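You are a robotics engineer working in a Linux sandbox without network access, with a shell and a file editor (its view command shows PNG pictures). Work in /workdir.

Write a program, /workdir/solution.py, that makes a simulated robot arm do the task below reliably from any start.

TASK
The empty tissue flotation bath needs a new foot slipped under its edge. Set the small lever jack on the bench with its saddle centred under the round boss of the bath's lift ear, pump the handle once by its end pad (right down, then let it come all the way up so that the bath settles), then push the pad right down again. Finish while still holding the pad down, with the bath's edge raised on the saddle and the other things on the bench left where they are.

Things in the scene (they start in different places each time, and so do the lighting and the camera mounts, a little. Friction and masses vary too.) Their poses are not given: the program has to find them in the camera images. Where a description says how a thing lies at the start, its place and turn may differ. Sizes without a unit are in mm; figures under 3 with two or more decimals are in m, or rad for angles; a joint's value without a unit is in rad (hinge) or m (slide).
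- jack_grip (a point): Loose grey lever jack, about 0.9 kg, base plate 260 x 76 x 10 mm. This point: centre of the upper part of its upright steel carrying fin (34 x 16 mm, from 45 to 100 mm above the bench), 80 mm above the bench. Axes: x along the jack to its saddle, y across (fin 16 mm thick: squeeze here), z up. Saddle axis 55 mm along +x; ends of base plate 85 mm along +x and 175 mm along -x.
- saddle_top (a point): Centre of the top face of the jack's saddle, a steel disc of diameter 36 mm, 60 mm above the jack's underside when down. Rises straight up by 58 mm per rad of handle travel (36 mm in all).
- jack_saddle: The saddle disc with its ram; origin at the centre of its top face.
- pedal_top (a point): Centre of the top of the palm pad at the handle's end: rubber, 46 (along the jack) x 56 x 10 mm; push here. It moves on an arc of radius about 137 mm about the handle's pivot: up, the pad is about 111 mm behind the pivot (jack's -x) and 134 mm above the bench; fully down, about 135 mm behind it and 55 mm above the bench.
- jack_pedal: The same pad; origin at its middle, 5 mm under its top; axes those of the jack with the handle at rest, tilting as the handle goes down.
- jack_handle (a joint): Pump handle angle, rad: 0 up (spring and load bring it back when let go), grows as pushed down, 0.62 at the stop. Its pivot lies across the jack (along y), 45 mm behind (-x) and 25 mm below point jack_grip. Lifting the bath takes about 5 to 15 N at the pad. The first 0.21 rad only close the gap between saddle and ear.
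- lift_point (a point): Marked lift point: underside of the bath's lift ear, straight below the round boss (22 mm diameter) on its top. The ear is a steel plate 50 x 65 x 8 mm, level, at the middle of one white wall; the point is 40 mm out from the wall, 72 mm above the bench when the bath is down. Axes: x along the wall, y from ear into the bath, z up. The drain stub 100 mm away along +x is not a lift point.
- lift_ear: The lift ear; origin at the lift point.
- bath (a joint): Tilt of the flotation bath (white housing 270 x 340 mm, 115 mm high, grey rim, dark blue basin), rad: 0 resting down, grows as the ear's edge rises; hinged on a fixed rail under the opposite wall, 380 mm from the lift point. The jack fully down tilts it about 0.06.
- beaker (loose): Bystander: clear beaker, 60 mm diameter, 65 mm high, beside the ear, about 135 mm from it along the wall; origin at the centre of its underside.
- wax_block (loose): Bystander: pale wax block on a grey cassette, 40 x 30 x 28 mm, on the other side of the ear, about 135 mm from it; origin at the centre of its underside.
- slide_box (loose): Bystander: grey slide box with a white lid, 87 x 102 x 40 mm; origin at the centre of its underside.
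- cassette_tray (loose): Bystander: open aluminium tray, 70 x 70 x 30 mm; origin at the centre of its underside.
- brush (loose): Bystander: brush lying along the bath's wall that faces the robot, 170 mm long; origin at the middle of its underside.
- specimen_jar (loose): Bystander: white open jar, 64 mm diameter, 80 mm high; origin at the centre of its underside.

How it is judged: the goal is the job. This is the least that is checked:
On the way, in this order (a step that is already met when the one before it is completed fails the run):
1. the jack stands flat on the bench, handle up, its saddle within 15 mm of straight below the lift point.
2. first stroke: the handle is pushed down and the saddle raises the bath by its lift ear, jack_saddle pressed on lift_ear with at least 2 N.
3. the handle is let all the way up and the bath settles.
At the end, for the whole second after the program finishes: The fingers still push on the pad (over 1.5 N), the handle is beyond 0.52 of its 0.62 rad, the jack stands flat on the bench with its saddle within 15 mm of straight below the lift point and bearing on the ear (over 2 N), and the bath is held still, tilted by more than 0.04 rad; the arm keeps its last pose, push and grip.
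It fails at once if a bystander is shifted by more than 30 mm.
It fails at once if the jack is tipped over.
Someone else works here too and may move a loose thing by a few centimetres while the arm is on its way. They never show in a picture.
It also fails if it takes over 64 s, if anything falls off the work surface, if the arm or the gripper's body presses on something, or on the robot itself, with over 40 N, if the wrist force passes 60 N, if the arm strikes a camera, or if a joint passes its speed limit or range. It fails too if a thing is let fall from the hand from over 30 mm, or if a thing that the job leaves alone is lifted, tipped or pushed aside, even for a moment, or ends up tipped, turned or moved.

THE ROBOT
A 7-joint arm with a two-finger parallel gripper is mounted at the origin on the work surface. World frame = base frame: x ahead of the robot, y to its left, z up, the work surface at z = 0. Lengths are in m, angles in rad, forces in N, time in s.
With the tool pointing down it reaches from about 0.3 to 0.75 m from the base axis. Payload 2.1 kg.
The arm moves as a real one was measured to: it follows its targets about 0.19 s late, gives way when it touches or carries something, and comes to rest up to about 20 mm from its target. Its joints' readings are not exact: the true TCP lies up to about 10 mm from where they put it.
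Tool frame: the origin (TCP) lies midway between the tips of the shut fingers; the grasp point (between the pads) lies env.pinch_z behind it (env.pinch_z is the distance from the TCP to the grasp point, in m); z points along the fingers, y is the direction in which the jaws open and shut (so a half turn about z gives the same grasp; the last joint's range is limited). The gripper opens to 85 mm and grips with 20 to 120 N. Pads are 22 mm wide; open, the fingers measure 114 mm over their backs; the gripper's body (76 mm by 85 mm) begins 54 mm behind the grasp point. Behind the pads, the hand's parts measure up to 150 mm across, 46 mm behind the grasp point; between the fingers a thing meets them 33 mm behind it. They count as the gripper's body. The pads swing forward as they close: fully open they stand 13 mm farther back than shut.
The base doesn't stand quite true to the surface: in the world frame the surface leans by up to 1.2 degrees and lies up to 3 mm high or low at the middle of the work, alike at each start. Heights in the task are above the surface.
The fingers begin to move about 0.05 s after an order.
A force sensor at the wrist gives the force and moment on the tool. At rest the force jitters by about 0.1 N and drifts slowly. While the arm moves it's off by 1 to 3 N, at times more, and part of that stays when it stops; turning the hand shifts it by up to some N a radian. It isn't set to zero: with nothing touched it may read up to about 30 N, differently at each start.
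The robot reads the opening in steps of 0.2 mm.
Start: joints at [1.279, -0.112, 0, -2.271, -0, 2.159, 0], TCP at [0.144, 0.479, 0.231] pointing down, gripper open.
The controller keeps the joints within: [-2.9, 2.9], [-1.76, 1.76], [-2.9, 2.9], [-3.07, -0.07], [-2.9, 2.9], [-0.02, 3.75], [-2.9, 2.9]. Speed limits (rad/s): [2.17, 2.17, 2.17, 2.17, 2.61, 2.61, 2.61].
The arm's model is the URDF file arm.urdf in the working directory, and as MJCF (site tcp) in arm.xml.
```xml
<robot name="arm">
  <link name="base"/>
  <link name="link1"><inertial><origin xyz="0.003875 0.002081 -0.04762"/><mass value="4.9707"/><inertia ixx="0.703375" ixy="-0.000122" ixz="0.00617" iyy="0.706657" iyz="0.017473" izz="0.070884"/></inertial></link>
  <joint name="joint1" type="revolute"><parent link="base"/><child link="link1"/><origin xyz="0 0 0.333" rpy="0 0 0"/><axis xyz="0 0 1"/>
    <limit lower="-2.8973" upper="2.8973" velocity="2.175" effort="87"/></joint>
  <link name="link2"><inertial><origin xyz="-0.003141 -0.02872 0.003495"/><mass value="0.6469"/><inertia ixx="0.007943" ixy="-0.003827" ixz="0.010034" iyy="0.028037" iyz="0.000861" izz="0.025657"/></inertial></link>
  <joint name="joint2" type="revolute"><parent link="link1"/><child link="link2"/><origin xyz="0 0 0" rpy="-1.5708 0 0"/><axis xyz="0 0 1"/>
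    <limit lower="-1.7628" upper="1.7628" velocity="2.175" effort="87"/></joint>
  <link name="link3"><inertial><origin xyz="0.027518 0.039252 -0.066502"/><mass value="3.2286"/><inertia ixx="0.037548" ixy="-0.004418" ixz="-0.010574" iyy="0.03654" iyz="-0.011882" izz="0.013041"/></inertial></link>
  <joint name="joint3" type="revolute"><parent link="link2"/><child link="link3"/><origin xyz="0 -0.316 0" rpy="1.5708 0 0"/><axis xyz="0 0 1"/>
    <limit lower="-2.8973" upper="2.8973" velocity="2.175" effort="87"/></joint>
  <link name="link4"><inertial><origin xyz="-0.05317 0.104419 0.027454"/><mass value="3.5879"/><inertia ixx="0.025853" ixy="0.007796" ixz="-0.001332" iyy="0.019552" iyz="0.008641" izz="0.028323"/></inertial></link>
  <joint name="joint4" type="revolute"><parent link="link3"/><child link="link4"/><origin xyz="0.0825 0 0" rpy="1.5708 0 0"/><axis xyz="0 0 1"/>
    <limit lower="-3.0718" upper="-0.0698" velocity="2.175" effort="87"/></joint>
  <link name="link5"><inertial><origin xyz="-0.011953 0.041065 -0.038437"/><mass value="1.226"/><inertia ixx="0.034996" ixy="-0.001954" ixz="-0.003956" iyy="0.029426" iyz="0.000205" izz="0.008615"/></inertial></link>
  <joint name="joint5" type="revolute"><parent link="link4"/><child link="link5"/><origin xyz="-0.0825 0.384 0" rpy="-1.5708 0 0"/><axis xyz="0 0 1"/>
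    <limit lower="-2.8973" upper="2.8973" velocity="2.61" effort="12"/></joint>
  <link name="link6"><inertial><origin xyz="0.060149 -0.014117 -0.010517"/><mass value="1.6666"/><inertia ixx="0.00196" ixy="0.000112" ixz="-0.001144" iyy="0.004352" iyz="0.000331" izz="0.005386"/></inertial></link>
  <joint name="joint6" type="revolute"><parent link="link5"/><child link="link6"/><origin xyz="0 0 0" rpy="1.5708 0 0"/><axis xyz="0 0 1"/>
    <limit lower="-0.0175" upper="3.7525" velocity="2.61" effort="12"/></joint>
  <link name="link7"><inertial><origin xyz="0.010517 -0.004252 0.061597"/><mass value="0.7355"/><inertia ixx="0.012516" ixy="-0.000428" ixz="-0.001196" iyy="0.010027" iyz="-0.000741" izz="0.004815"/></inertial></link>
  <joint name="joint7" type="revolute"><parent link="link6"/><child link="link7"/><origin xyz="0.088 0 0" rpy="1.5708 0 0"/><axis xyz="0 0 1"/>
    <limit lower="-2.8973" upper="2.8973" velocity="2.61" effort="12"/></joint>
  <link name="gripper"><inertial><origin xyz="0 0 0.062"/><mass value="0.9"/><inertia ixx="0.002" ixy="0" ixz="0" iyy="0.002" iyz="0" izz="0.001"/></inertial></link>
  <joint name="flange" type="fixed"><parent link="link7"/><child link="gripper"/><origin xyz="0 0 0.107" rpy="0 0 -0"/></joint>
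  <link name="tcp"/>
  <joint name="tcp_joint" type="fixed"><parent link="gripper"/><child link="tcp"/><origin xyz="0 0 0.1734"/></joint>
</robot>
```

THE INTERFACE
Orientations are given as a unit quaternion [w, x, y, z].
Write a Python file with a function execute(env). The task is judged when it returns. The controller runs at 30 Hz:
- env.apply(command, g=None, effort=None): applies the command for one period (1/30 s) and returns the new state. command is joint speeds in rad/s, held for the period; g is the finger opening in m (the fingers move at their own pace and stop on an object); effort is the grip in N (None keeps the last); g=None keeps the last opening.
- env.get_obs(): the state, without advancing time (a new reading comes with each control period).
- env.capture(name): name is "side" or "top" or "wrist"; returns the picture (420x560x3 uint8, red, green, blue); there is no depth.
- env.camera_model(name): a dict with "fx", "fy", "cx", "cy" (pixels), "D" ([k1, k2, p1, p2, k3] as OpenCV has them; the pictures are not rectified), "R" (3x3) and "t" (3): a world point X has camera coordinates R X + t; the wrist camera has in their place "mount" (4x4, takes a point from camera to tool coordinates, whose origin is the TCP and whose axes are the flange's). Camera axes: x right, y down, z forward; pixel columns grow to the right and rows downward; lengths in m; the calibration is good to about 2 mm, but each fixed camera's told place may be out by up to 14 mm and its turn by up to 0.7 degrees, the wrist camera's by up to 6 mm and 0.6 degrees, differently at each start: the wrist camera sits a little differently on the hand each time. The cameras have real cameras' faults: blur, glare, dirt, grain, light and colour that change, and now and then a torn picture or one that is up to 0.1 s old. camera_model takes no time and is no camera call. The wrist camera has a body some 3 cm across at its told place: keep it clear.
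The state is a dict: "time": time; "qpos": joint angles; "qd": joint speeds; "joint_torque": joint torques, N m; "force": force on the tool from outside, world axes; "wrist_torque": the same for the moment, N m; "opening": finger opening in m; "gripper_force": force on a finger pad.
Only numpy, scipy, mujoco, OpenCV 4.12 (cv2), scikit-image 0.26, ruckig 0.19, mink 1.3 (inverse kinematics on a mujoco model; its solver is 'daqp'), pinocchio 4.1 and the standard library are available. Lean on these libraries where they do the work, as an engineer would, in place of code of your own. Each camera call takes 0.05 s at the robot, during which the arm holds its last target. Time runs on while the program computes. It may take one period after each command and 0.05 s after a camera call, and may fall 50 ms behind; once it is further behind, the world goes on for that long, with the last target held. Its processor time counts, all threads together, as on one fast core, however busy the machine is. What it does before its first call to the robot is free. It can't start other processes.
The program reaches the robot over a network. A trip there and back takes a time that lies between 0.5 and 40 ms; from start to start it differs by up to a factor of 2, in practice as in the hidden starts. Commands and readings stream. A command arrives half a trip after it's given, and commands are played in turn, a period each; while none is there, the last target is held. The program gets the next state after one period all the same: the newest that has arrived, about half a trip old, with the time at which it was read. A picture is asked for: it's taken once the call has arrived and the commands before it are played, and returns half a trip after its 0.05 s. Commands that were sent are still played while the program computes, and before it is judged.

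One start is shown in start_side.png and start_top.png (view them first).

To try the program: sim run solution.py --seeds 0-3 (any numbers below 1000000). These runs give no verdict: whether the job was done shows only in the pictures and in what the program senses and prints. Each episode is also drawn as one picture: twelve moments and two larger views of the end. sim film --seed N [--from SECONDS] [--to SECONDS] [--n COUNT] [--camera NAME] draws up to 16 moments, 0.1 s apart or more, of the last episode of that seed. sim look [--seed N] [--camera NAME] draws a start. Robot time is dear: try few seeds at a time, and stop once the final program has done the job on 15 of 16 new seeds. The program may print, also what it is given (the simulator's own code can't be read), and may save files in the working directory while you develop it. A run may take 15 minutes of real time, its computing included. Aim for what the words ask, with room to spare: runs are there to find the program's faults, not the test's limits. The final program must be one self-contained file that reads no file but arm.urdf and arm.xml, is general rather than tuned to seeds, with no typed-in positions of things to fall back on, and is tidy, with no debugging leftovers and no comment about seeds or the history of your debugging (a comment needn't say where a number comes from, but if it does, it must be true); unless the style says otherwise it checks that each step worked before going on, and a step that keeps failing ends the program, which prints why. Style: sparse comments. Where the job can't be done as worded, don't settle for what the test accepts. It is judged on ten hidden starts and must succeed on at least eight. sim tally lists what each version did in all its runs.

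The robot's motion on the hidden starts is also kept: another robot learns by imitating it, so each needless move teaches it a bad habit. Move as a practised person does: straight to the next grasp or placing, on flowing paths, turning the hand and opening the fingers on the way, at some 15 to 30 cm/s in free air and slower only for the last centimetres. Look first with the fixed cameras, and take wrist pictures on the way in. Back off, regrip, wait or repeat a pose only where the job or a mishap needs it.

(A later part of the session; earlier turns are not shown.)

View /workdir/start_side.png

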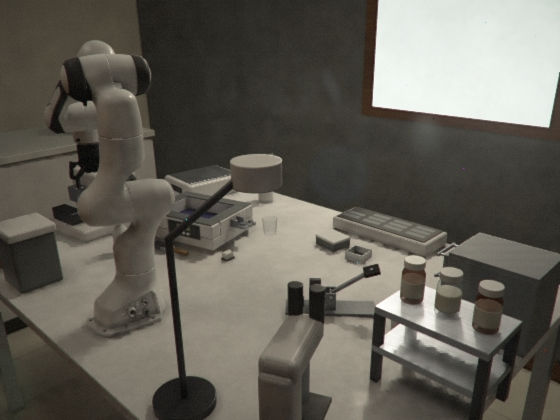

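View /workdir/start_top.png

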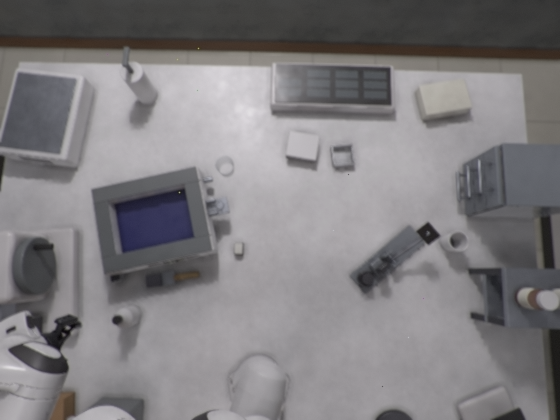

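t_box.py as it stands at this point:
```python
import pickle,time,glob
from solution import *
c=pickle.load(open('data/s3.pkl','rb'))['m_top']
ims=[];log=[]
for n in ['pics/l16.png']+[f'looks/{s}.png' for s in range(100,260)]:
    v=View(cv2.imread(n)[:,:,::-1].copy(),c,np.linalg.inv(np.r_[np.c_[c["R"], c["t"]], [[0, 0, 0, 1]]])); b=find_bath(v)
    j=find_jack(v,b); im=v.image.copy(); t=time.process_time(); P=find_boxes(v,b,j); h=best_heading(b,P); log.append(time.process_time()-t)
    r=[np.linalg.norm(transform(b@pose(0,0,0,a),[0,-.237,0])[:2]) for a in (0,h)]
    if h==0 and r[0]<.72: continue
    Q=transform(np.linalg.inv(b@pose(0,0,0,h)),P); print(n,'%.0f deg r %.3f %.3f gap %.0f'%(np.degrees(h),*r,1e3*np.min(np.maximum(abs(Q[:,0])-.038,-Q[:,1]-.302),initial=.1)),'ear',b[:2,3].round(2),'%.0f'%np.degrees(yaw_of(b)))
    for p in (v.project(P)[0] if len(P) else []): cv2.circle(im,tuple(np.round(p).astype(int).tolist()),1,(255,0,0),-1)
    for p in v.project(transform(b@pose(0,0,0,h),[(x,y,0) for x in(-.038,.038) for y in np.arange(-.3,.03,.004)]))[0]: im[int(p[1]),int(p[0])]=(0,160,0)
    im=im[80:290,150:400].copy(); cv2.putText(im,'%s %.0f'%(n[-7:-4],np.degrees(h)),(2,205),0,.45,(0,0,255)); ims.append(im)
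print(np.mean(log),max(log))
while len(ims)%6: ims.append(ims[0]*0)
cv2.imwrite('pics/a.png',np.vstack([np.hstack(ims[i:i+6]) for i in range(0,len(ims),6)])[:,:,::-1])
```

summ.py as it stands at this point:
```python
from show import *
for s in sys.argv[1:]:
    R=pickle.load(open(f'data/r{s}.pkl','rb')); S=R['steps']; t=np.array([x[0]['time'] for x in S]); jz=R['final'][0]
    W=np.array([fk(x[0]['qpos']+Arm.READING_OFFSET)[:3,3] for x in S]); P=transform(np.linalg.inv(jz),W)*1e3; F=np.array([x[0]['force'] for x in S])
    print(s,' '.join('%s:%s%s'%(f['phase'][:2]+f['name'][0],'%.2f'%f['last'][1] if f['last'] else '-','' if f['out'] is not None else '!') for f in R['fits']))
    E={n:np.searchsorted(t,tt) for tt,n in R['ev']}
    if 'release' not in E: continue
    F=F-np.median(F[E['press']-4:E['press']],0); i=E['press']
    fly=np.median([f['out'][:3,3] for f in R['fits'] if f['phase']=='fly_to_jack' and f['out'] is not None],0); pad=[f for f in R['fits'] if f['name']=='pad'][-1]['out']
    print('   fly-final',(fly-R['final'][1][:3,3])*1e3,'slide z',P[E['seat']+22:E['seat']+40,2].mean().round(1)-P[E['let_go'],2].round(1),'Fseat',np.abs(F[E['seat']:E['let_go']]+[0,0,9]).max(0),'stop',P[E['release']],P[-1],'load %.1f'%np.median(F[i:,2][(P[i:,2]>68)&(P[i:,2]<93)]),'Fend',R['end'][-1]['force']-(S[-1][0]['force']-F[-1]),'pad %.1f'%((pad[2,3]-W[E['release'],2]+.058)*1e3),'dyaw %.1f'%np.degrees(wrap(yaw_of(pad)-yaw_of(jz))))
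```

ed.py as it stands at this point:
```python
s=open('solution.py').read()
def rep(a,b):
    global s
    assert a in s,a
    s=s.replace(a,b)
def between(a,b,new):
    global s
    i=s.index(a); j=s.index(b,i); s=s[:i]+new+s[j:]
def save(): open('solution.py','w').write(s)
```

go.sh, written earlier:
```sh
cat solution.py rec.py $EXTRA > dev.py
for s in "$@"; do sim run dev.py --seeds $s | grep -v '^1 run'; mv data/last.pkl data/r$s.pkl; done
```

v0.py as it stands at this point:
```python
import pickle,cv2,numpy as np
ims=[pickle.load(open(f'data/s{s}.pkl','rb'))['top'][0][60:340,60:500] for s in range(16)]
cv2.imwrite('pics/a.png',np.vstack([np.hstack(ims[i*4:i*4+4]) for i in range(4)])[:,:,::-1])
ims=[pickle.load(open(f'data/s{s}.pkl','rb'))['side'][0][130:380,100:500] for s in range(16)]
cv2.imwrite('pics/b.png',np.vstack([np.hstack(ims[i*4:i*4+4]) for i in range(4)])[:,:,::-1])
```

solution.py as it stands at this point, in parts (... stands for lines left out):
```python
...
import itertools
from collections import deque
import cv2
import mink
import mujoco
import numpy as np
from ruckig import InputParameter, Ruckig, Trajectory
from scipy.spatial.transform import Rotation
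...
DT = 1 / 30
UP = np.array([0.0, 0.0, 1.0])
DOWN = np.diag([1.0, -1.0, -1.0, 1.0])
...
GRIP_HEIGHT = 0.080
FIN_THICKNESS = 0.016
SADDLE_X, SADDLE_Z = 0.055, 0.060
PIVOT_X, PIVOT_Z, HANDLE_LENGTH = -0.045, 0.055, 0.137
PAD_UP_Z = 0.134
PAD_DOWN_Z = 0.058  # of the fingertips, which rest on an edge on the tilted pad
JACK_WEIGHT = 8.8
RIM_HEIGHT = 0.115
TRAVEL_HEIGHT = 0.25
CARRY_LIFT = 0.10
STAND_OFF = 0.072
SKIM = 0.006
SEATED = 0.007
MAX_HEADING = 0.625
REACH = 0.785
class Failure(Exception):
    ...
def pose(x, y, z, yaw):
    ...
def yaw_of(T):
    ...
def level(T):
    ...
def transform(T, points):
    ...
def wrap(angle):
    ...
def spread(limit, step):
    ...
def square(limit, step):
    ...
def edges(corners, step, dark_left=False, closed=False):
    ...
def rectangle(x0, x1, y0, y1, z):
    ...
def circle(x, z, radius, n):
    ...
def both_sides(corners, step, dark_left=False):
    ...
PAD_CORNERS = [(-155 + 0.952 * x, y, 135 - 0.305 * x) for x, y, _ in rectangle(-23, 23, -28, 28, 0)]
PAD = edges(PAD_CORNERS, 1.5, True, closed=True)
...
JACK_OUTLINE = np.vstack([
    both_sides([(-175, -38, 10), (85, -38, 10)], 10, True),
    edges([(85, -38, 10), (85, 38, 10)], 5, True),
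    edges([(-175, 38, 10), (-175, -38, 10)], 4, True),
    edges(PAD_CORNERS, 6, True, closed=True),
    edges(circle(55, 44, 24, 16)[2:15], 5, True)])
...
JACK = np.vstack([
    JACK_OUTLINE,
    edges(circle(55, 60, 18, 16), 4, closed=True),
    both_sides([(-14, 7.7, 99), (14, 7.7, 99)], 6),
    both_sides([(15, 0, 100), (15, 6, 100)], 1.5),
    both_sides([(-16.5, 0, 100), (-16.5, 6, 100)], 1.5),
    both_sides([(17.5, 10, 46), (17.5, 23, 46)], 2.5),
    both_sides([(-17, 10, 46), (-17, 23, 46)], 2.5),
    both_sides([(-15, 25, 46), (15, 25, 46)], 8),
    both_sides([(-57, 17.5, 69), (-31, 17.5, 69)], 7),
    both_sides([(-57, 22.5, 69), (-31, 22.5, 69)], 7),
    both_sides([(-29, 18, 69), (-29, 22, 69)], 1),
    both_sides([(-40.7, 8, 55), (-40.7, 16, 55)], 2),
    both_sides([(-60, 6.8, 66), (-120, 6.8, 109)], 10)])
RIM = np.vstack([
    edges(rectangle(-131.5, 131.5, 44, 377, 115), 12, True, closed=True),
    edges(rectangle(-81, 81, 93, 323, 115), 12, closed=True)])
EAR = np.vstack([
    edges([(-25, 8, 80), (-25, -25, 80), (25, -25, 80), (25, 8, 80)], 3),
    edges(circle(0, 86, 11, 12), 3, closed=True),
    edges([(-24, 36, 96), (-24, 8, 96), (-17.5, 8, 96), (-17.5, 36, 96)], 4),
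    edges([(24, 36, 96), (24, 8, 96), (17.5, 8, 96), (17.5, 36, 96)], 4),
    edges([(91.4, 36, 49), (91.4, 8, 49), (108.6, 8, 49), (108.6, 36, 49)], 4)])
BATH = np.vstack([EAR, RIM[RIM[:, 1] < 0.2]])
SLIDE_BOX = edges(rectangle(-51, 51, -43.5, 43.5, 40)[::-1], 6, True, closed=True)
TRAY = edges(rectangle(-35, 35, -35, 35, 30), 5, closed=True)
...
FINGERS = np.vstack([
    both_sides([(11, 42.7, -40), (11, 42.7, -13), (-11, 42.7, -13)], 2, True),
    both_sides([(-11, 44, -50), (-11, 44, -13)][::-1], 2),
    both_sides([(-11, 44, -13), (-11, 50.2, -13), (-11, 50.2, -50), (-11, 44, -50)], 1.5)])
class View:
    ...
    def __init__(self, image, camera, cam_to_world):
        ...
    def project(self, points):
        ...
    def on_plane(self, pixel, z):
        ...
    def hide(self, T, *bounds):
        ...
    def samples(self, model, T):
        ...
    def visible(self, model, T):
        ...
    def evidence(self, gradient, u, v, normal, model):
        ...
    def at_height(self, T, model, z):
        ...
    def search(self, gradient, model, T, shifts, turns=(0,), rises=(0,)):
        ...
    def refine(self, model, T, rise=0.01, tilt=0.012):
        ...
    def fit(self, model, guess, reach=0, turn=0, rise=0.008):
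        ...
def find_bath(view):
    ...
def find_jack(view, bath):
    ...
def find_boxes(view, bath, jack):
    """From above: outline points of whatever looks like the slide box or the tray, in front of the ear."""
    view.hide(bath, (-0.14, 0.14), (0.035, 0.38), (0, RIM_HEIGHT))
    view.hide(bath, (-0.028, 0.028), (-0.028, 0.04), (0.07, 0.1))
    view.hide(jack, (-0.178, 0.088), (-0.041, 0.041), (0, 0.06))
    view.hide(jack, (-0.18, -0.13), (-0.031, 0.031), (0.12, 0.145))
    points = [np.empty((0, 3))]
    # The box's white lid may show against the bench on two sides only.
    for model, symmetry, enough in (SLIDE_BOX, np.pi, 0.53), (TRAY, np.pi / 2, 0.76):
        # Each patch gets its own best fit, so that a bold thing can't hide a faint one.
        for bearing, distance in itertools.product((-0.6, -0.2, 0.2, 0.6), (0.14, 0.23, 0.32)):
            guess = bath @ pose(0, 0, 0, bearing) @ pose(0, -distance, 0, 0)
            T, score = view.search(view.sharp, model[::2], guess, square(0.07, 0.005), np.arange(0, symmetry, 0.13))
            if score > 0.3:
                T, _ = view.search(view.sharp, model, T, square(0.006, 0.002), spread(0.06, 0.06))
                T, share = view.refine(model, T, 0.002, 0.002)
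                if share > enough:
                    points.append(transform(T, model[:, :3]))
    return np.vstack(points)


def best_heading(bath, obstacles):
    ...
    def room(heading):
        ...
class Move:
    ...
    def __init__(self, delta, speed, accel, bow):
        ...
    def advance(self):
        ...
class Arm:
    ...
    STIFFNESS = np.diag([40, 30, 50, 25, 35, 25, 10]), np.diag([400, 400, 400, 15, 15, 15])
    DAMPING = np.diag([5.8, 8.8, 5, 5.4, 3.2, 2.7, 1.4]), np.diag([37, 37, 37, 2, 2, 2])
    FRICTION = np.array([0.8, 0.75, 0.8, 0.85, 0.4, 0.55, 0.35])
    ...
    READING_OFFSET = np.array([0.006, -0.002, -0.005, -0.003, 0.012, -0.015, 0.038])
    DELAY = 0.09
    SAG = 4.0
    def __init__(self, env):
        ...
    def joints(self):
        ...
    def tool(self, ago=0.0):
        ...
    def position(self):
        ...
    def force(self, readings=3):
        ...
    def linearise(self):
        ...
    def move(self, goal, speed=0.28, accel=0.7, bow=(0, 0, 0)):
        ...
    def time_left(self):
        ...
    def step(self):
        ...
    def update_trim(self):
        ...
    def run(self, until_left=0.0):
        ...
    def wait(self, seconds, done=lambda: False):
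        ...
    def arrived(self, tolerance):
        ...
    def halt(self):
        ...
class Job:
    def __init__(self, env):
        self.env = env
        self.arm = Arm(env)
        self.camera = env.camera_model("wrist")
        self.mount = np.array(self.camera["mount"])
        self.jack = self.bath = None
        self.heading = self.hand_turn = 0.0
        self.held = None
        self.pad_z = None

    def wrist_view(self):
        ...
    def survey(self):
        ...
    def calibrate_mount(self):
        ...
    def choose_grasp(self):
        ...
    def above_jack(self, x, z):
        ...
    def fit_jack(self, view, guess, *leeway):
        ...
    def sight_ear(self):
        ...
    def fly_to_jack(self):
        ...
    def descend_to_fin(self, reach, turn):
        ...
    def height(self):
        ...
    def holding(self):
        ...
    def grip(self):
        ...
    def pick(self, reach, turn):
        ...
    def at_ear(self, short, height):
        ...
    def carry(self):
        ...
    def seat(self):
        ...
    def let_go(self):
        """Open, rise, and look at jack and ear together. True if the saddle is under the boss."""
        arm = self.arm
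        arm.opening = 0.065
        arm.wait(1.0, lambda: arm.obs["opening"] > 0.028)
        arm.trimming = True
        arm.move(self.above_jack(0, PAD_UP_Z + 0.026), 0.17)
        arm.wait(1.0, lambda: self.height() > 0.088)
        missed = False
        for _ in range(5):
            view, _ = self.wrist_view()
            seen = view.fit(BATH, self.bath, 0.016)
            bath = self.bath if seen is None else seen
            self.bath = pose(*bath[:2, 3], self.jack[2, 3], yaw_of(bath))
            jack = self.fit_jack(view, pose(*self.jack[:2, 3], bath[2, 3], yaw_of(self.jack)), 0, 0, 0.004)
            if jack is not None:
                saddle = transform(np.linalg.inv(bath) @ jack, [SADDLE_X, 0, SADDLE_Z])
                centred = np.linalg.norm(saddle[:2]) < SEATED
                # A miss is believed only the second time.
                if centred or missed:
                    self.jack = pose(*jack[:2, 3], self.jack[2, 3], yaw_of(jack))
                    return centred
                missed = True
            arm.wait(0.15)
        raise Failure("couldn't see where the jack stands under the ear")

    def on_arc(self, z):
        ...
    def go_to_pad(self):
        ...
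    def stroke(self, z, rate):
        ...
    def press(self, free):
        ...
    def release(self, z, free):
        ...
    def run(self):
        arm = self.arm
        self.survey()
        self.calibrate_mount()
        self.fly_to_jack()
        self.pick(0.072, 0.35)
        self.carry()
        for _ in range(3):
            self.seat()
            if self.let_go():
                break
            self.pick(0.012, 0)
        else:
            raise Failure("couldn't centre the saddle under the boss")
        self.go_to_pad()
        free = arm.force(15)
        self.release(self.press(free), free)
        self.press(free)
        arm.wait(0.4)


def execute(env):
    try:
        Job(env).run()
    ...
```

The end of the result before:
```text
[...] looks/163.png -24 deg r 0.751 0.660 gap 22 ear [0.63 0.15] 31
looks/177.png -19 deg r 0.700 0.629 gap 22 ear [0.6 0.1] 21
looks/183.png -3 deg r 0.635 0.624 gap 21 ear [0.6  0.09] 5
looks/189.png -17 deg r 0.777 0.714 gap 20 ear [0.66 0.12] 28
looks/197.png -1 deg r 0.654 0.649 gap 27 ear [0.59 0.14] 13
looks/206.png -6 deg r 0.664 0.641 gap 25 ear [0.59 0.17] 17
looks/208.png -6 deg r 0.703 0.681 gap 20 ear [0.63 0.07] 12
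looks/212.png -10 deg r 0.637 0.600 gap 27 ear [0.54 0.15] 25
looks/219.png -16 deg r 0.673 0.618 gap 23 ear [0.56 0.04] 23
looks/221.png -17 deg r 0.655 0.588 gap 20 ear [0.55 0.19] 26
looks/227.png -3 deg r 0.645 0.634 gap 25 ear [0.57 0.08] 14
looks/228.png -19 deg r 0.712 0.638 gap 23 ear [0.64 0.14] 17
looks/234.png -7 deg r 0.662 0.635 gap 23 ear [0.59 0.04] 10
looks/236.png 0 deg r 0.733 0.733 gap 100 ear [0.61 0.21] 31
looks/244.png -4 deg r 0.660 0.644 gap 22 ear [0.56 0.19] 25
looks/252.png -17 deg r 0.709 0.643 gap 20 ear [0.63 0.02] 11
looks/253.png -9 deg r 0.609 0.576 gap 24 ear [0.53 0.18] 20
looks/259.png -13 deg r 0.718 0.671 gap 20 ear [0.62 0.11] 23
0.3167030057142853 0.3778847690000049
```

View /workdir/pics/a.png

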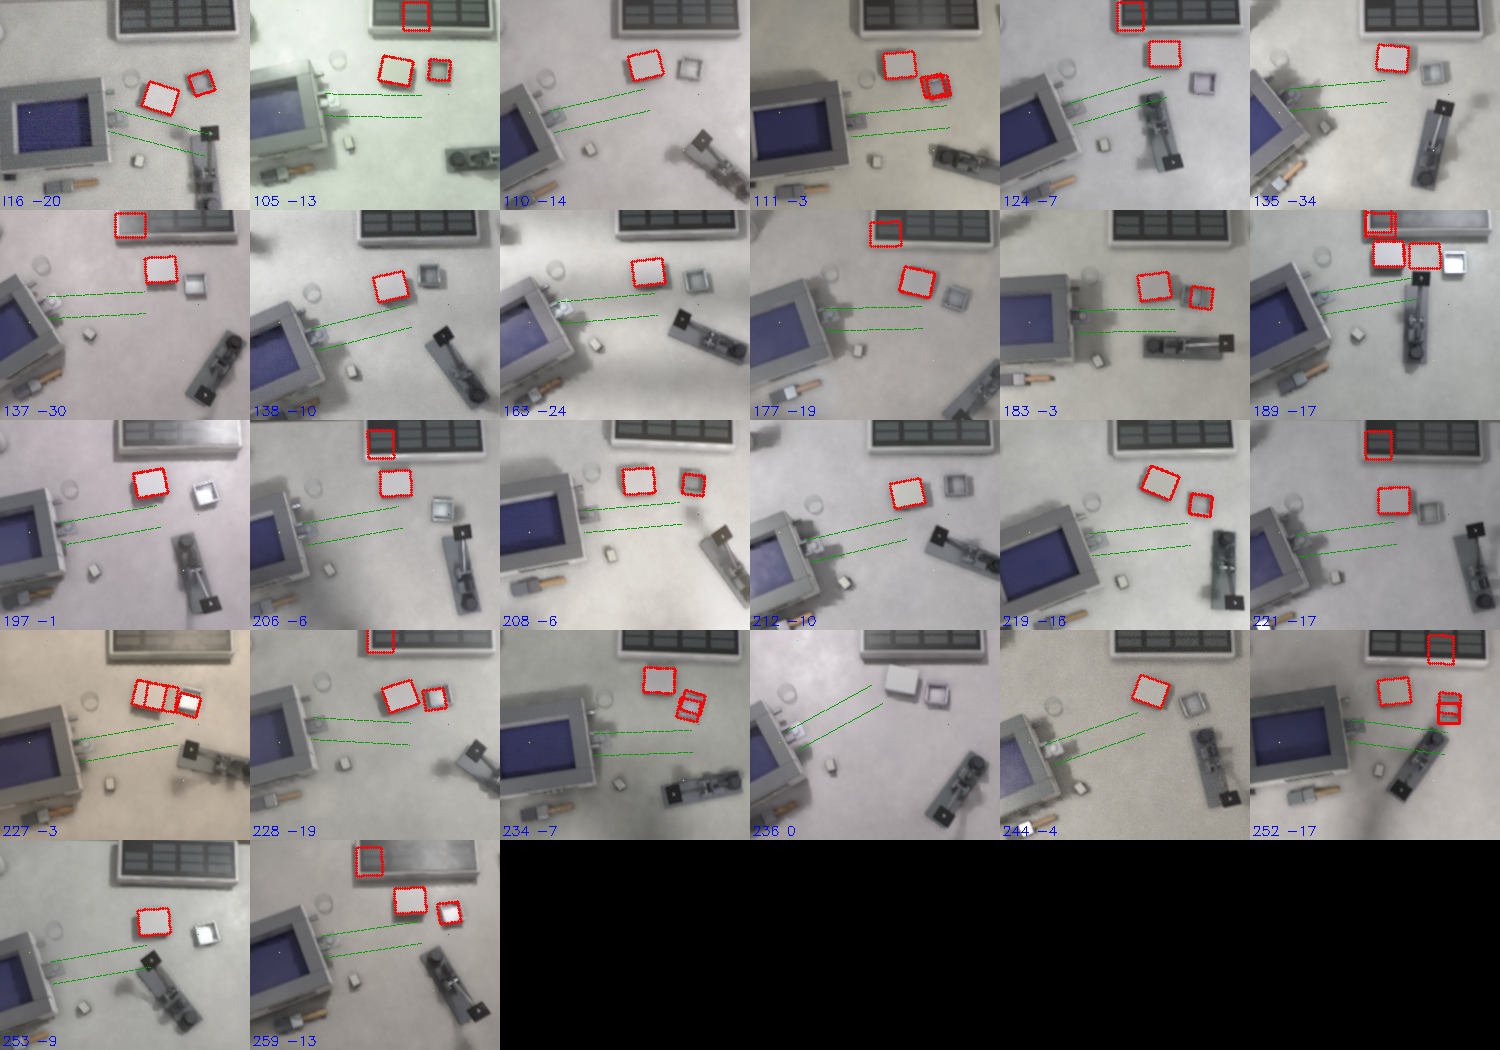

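```bash
cd /workdir && export OMP_NUM_THREADS=1 OPENBLAS_NUM_THREADS=1 && sed -i 's/(0.14, 0.23, 0.32)/(0.15, 0.25, 0.34)/' solution.py && python t_box.py | awk '{print $1,$2,$8}' | tr '\n' ';'; echo; bash go.sh 135 && python summ.py 135
cat > x_off.py <<'E'

_c=Job.carry
def _carry(j):
    j.bath=j.bath@pose(0.011,0,0,0); _c(j)
Job.carry=_carry
E
EXTRA=x_off.py bash go.sh 9 && python summ.py 9; python show.py 9 >/dev/null; sim tally | tail -3
```

View /workdir/pics/b.png

```text
pics/l16.png -20 23;looks/105.png -13 24;looks/110.png -14 27;looks/111.png -3 25;looks/124.png -7 20;looks/135.png -34 22;looks/137.png -30 20;looks/138.png -10 24;looks/163.png -24 22;looks/177.png -19 22;looks/183.png -3 21;looks/189.png -17 20;looks/197.png -1 27;looks/206.png -6 25;looks/208.png -6 20;looks/212.png -10 27;looks/219.png -16 20;looks/221.png -17 20;looks/227.png -3 25;looks/228.png -19 23;looks/234.png -7 24;looks/236.png 0 24;looks/244.png -4 22;looks/252.png -17 20;looks/253.png -9 24;looks/259.png -13 20;0.31707389726708063 0.3895123110000007 ;
seed 135: ran (22.79 s, 0.51 s of it while the program computed)
  peaks (forces smoothed over 0.04 s; joint_speed as a share of its limit): {'wrist_N': 14.73, 'joint_speed': 0.5}
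  printed:
    A head -34 survey@0.0 calibr@0.0 fly_to@0.0 descen@4.1 grip@7.0 carry@7.4 seat@10.0 let_go@12.3 go_to_@13.2 press@14.2 releas@16.3 press@17.9 mis [array([-0.6,  1.3,  0. ])]
seed 135 drawn, picture: /workdir/pics/film_40_135.png
135 flb:0.81 flb:0.78 flb:0.75 dej:0.79 dej:0.88 dej:0.87 dej:0.84 grj:0.87 seb:0.89 seb:0.83 leb:0.89 lej:0.77 rep:0.96
   fly-final [ 1.3 -1.   0.3] slide z 3.0 Fseat [2.9 5.  8.5] stop [-182.4    3.8   57. ] [-180.1    3.    57.3] load 9.4 Fend [-2.4 -0.6 14.7] pad -3.2 dyaw -0.3
seed 9: ran (26.67 s, 0.33 s of it while the program computed)
  peaks (forces smoothed over 0.04 s; joint_speed as a share of its limit): {'wrist_N': 14.16, 'joint_speed': 0.4}; upsets: ['jack was moved 22 mm at 4.6 s']
  printed:
    B head 0 survey@0.0 calibr@0.0 fly_to@0.0 descen@3.6 grip@6.3 carry@6.7 seat@9.1 let_go@11.3 descen@12.5 grip@14.1 seat@14.5 let_go@16.2 go_to_@17.1 press@18.1 releas@20.2 press@21.8 mis [array([12.6, -3.8,  0. ]), array([-0.5, -4.8,  0. ])]
seed 9 drawn, picture: /workdir/pics/film_41_9.png
9 flb:0.73 flb:0.83 dej:0.76 dej:0.85 dej:0.76 dej:0.72 grj:0.72 leb:0.81 lej:0.67 leb:0.89 lej:0.71 dej:0.75 dej:0.71 grj:0.71 leb:0.83 lej:0.74 rep:0.94
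   fly-final [ 0.8 -2.7 -1.5] slide z 5.700000000000003 Fseat [2.1 1.4 9.8] stop [-183.5    1.3   57. ] [-179.8    1.2   57.5] load 9.7 Fend [-2.2 -0.9 14.3] pad -1.8 dyaw 0.2
version 11, dev.py: 1 runs, on seeds 135; peak wrist force 15 N, highest fall 0 mm, largest shift of a thing to be left alone 0 mm
version 12, dev.py: 1 runs, on seeds 9; peak wrist force 14 N, highest fall 0 mm, largest shift of a thing to be left alone 0 mm
The program as it stands hasn't run.
```

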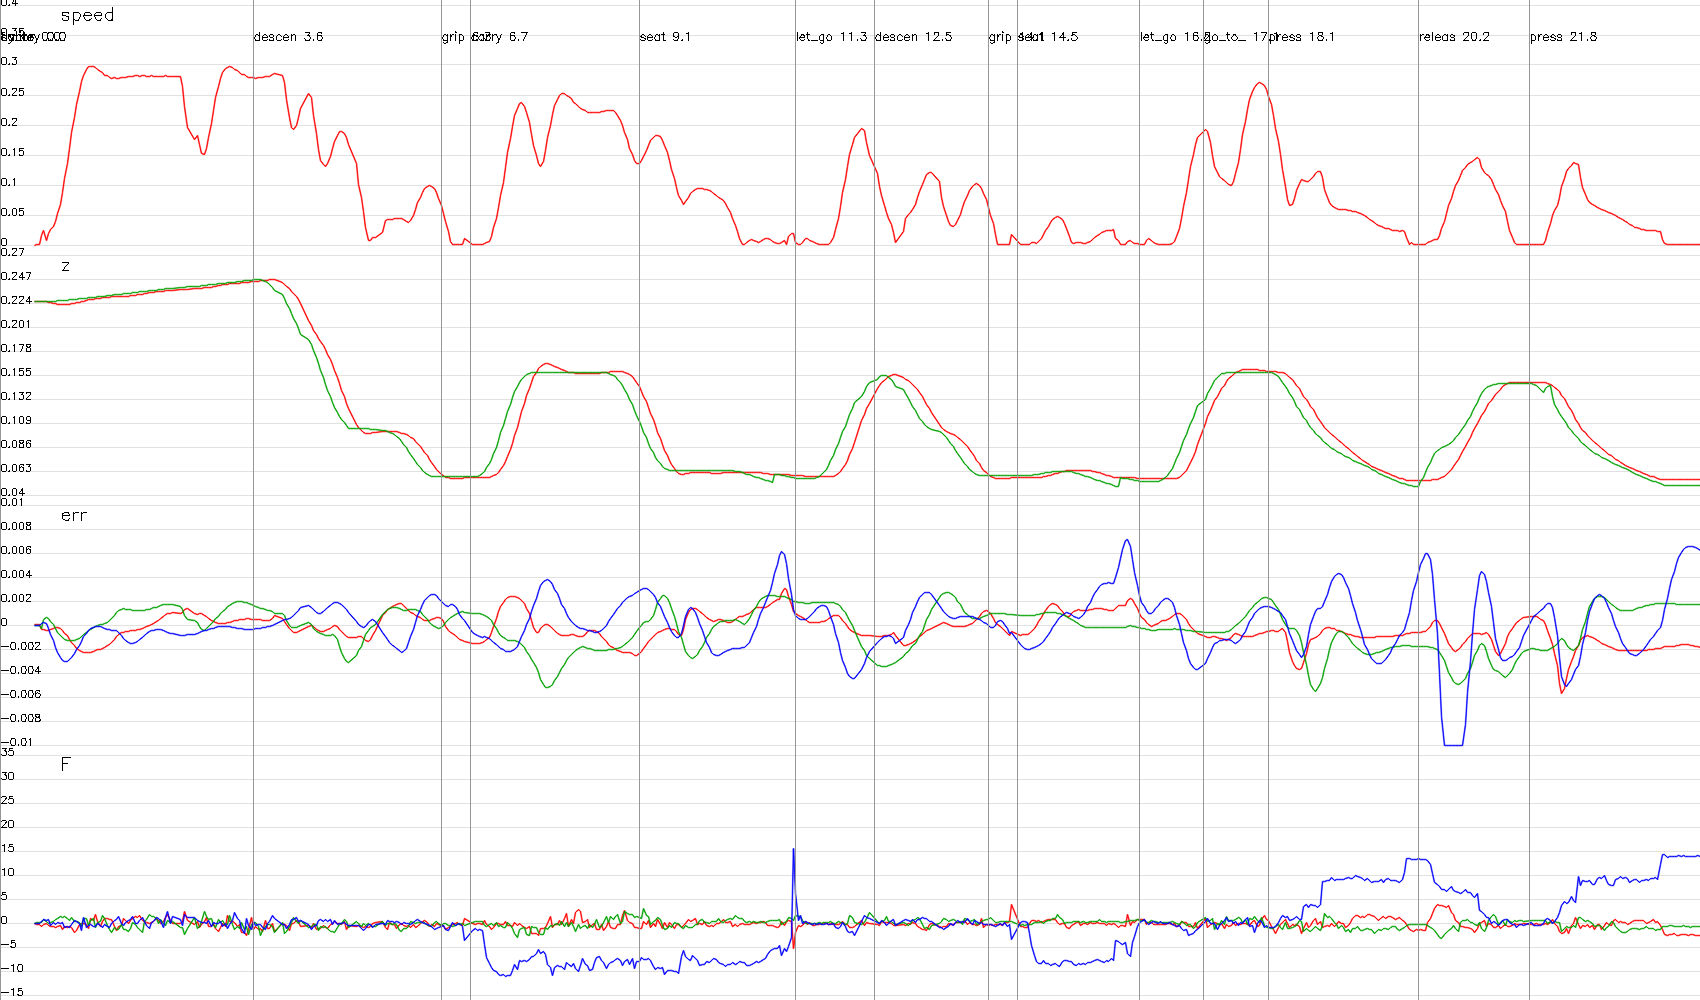

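```bash
cd /workdir && export OMP_NUM_THREADS=1 OPENBLAS_NUM_THREADS=1 && python - <<'E'
from ed import *
rep('''        self.press(free)
        arm.wait(0.4)
''','''        self.press(free)
        arm.wait(0.4)
        push = arm.force(9) - free
        if push < 4:
            raise Failure("the fingers lost the pad")
        print(f"Done: saddle set {self.off_centre * 1000:.0f} mm off centre, pad held down with {push:.0f} N")
''')
rep('''                centred = np.linalg.norm(saddle[:2]) < SEATED
''','''                self.off_centre = np.linalg.norm(saddle[:2])
                centred = self.off_centre < SEATED
''')
rep('''        self.held = None
        self.pad_z = None
''','''        self.held = self.off_centre = self.pad_z = None
''')
save()
import re,ast
src=open('solution.py').read()
print(max(len(l) for l in src.splitlines()))
names=set(re.findall(r'def (\w+)',src))|set(re.findall(r'^\s*([A-Z_]+)\b.*=',src,re.M))
print([n for n in names if len(re.findall(r'\b'+n+r'\b',src))<2])
E
sim run solution.py --seeds 300-303
```

```text
120
['execute']
seed 300: ran (21.67 s, 0.27 s of it while the program computed)
  peaks (forces smoothed over 0.04 s; joint_speed as a share of its limit): {'wrist_N': 18.18, 'joint_speed': 0.65}; upsets: ['jack was moved 15 mm at 4.3 s']
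  printed:
    Done: saddle set 1 mm off centre, pad held down with 17 N
seed 301: ran (20.92 s, 0.66 s of it while the program computed)
  peaks (forces smoothed over 0.04 s; joint_speed as a share of its limit): {'wrist_N': 15.29, 'joint_speed': 0.68}; upsets: ['jack was moved 23 mm at 4.3 s']
  printed:
    Done: saddle set 2 mm off centre, pad held down with 15 N
seed 302: ran (20.72 s, 0.38 s of it while the program computed)
  peaks (forces smoothed over 0.04 s; joint_speed as a share of its limit): {'wrist_N': 14.81, 'joint_speed': 0.64}; upsets: ['jack was moved 35 mm at 3.7 s']
  printed:
    Done: saddle set 2 mm off centre, pad held down with 14 N
seed 303: ran (21.4 s, 0.42 s of it while the program computed)
  peaks (forces smoothed over 0.04 s; joint_speed as a share of its limit): {'wrist_N': 15.07, 'joint_speed': 0.49}
  printed:
    Done: saddle set 5 mm off centre, pad held down with 15 N
seed 300 drawn, picture: /workdir/pics/film_45_300.png
seed 301 drawn, picture: /workdir/pics/film_45_301.png
seed 302 drawn, picture: /workdir/pics/film_45_302.png
seed 303 drawn, picture: /workdir/pics/film_45_303.png
4 run
```

View /workdir/pics/film_45_303.png

```bash
cd /workdir && sim run solution.py --seeds 304-307
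```

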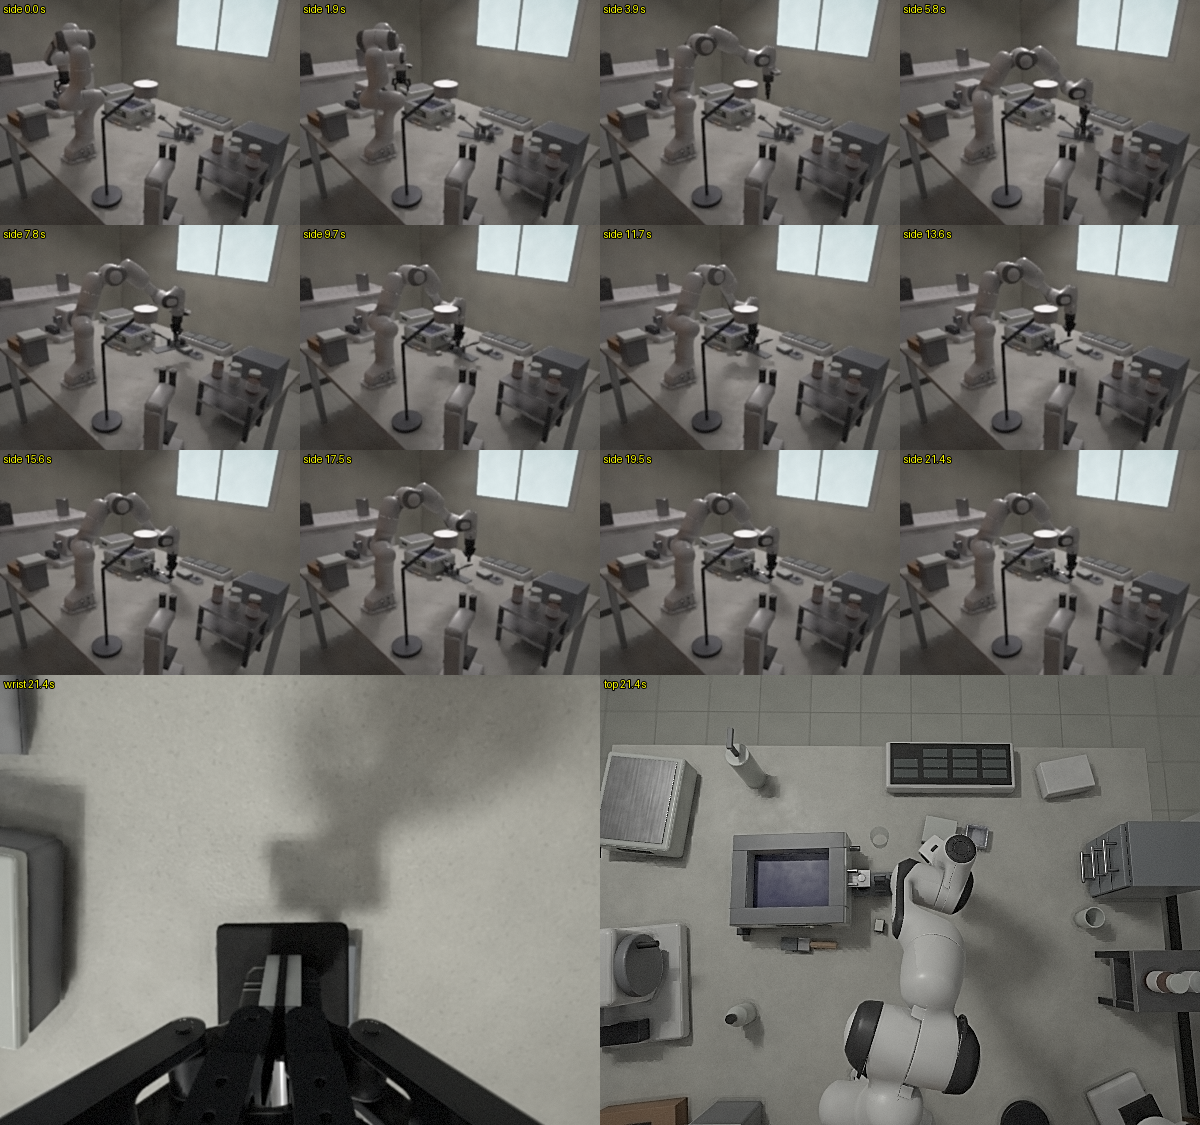

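```text
seed 304: ran (18.65 s, 0.36 s of it while the program computed)
  peaks (forces smoothed over 0.04 s; joint_speed as a share of its limit): {'wrist_N': 19.19, 'joint_speed': 0.32}
  printed:
    Done: saddle set 2 mm off centre, pad held down with 19 N
seed 305: ran (20.22 s, 0.28 s of it while the program computed)
  peaks (forces smoothed over 0.04 s; joint_speed as a share of its limit): {'wrist_N': 15.0, 'joint_speed': 0.46}; upsets: ['jack was moved 32 mm at 3.8 s']
  printed:
    Done: saddle set 4 mm off centre, pad held down with 14 N
seed 306: ran (21.2 s, 0.28 s of it while the program computed)
  peaks (forces smoothed over 0.04 s; joint_speed as a share of its limit): {'wrist_N': 14.91, 'joint_speed': 0.28}; upsets: ['jack was moved 31 mm at 4.3 s']
  printed:
    Done: saddle set 1 mm off centre, pad held down with 14 N
seed 307: ran (20.99 s, 0.29 s of it while the program computed)
  peaks (forces smoothed over 0.04 s; joint_speed as a share of its limit): {'wrist_N': 14.27, 'joint_speed': 0.48}
  printed:
    Done: saddle set 2 mm off centre, pad held down with 15 N
seed 304 drawn, picture: /workdir/pics/film_49_304.png
seed 305 drawn, picture: /workdir/pics/film_49_305.png
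seed 306 drawn, picture: /workdir/pics/film_49_306.png
seed 307 drawn, picture: /workdir/pics/film_49_307.png
4 run
```

```bash
cd /workdir && sim run solution.py --seeds 308-311
```

```text
seed 308: ran (21.4 s, 0.47 s of it while the program computed)
  peaks (forces smoothed over 0.04 s; joint_speed as a share of its limit): {'wrist_N': 13.55, 'joint_speed': 0.44}; upsets: ['jack was moved 21 mm at 4.3 s']
  printed:
    Done: saddle set 2 mm off centre, pad held down with 13 N
seed 309: ran (21.52 s, 0.34 s of it while the program computed)
  peaks (forces smoothed over 0.04 s; joint_speed as a share of its limit): {'wrist_N': 14.18, 'joint_speed': 0.42}
  printed:
    Done: saddle set 6 mm off centre, pad held down with 15 N
seed 310: ran (20.62 s, 0.45 s of it while the program computed)
  peaks (forces smoothed over 0.04 s; joint_speed as a share of its limit): {'wrist_N': 14.67, 'joint_speed': 0.28}
  printed:
    Done: saddle set 3 mm off centre, pad held down with 14 N
seed 311: ran (21.02 s, 0.32 s of it while the program computed)
  peaks (forces smoothed over 0.04 s; joint_speed as a share of its limit): {'wrist_N': 14.87, 'joint_speed': 0.7}
  printed:
    Done: saddle set 2 mm off centre, pad held down with 15 N
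seed 308 drawn, picture: /workdir/pics/film_53_308.png
seed 309 drawn, picture: /workdir/pics/film_53_309.png
seed 310 drawn, picture: /workdir/pics/film_53_310.png
seed 311 drawn, picture: /workdir/pics/film_53_311.png
4 run
```

```bash
cd /workdir && sim run solution.py --seeds 312-315; sim tally | tail -4
python - <<'E'
import cv2,glob,numpy as np
T=[]
for s in range(300,316):
    im=cv2.imread(glob.glob(f'pics/film_*_{s}.png')[0]); e=im[675:]
    t=np.hstack([cv2.resize(e[:,:600],(280,210),interpolation=cv2.INTER_AREA),e[110:320,170:400]]); cv2.putText(t,str(s),(5,200),0,.6,(0,255,255),2); T.append(t)
cv2.imwrite('pics/a.png',np.vstack([np.hstack(T[i:i+4]) for i in range(0,16,4)]))
E
```

View /workdir/pics/a.png

```text
seed 312: ran (19.6 s, 0.34 s of it while the program computed)
  peaks (forces smoothed over 0.04 s; joint_speed as a share of its limit): {'wrist_N': 15.71, 'joint_speed': 0.34}; upsets: ['jack was moved 31 mm at 4.1 s']
  printed:
    Done: saddle set 4 mm off centre, pad held down with 15 N
seed 313: ran (20.47 s, 0.29 s of it while the program computed)
  peaks (forces smoothed over 0.04 s; joint_speed as a share of its limit): {'wrist_N': 16.29, 'joint_speed': 0.69}; upsets: ['jack was moved 16 mm at 3.8 s']
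  printed:
    Done: saddle set 3 mm off centre, pad held down with 15 N
seed 314: ran (19.64 s, 0.28 s of it while the program computed)
  peaks (forces smoothed over 0.04 s; joint_speed as a share of its limit): {'wrist_N': 15.71, 'joint_speed': 0.62}; upsets: ['jack was moved 18 mm at 3.7 s']
  printed:
    Done: saddle set 2 mm off centre, pad held down with 15 N
seed 315: ran (19.17 s, 0.25 s of it while the program computed)
  peaks (forces smoothed over 0.04 s; joint_speed as a share of its limit): {'wrist_N': 14.85, 'joint_speed': 0.66}
  printed:
    Done: saddle set 2 mm off centre, pad held down with 14 N
seed 312 drawn, picture: /workdir/pics/film_57_312.png
seed 313 drawn, picture: /workdir/pics/film_57_313.png
seed 314 drawn, picture: /workdir/pics/film_57_314.png
seed 315 drawn, picture: /workdir/pics/film_57_315.png
4 run
version 10, dev.py: 3 runs, on seeds 16,135,163; peak wrist force 16 N, highest fall 0 mm, largest shift of a thing to be left alone 1 mm
version 11, dev.py: 1 runs, on seeds 135; peak wrist force 15 N, highest fall 0 mm, largest shift of a thing to be left alone 0 mm
version 12, dev.py: 1 runs, on seeds 9; peak wrist force 14 N, highest fall 0 mm, largest shift of a thing to be left alone 0 mm
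version 13, solution.py as it stands: 16 runs, on seeds 300-315; peak wrist force 19 N, highest fall 0 mm, largest shift of a thing to be left alone 0 mm
```

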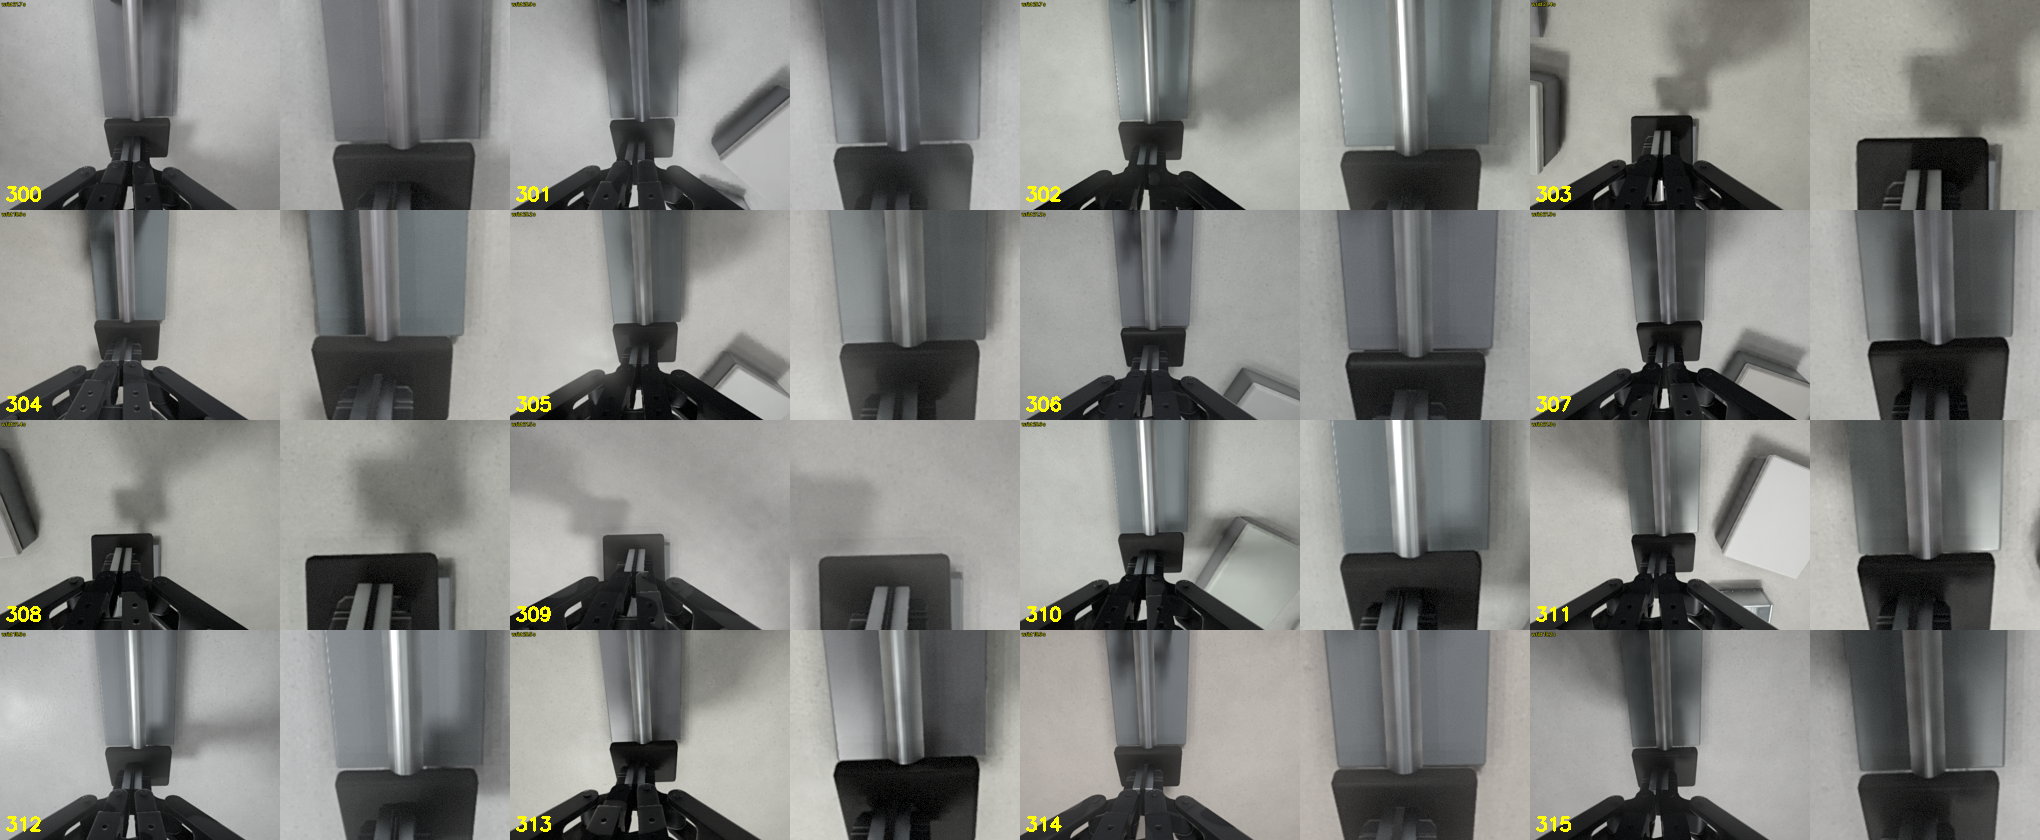

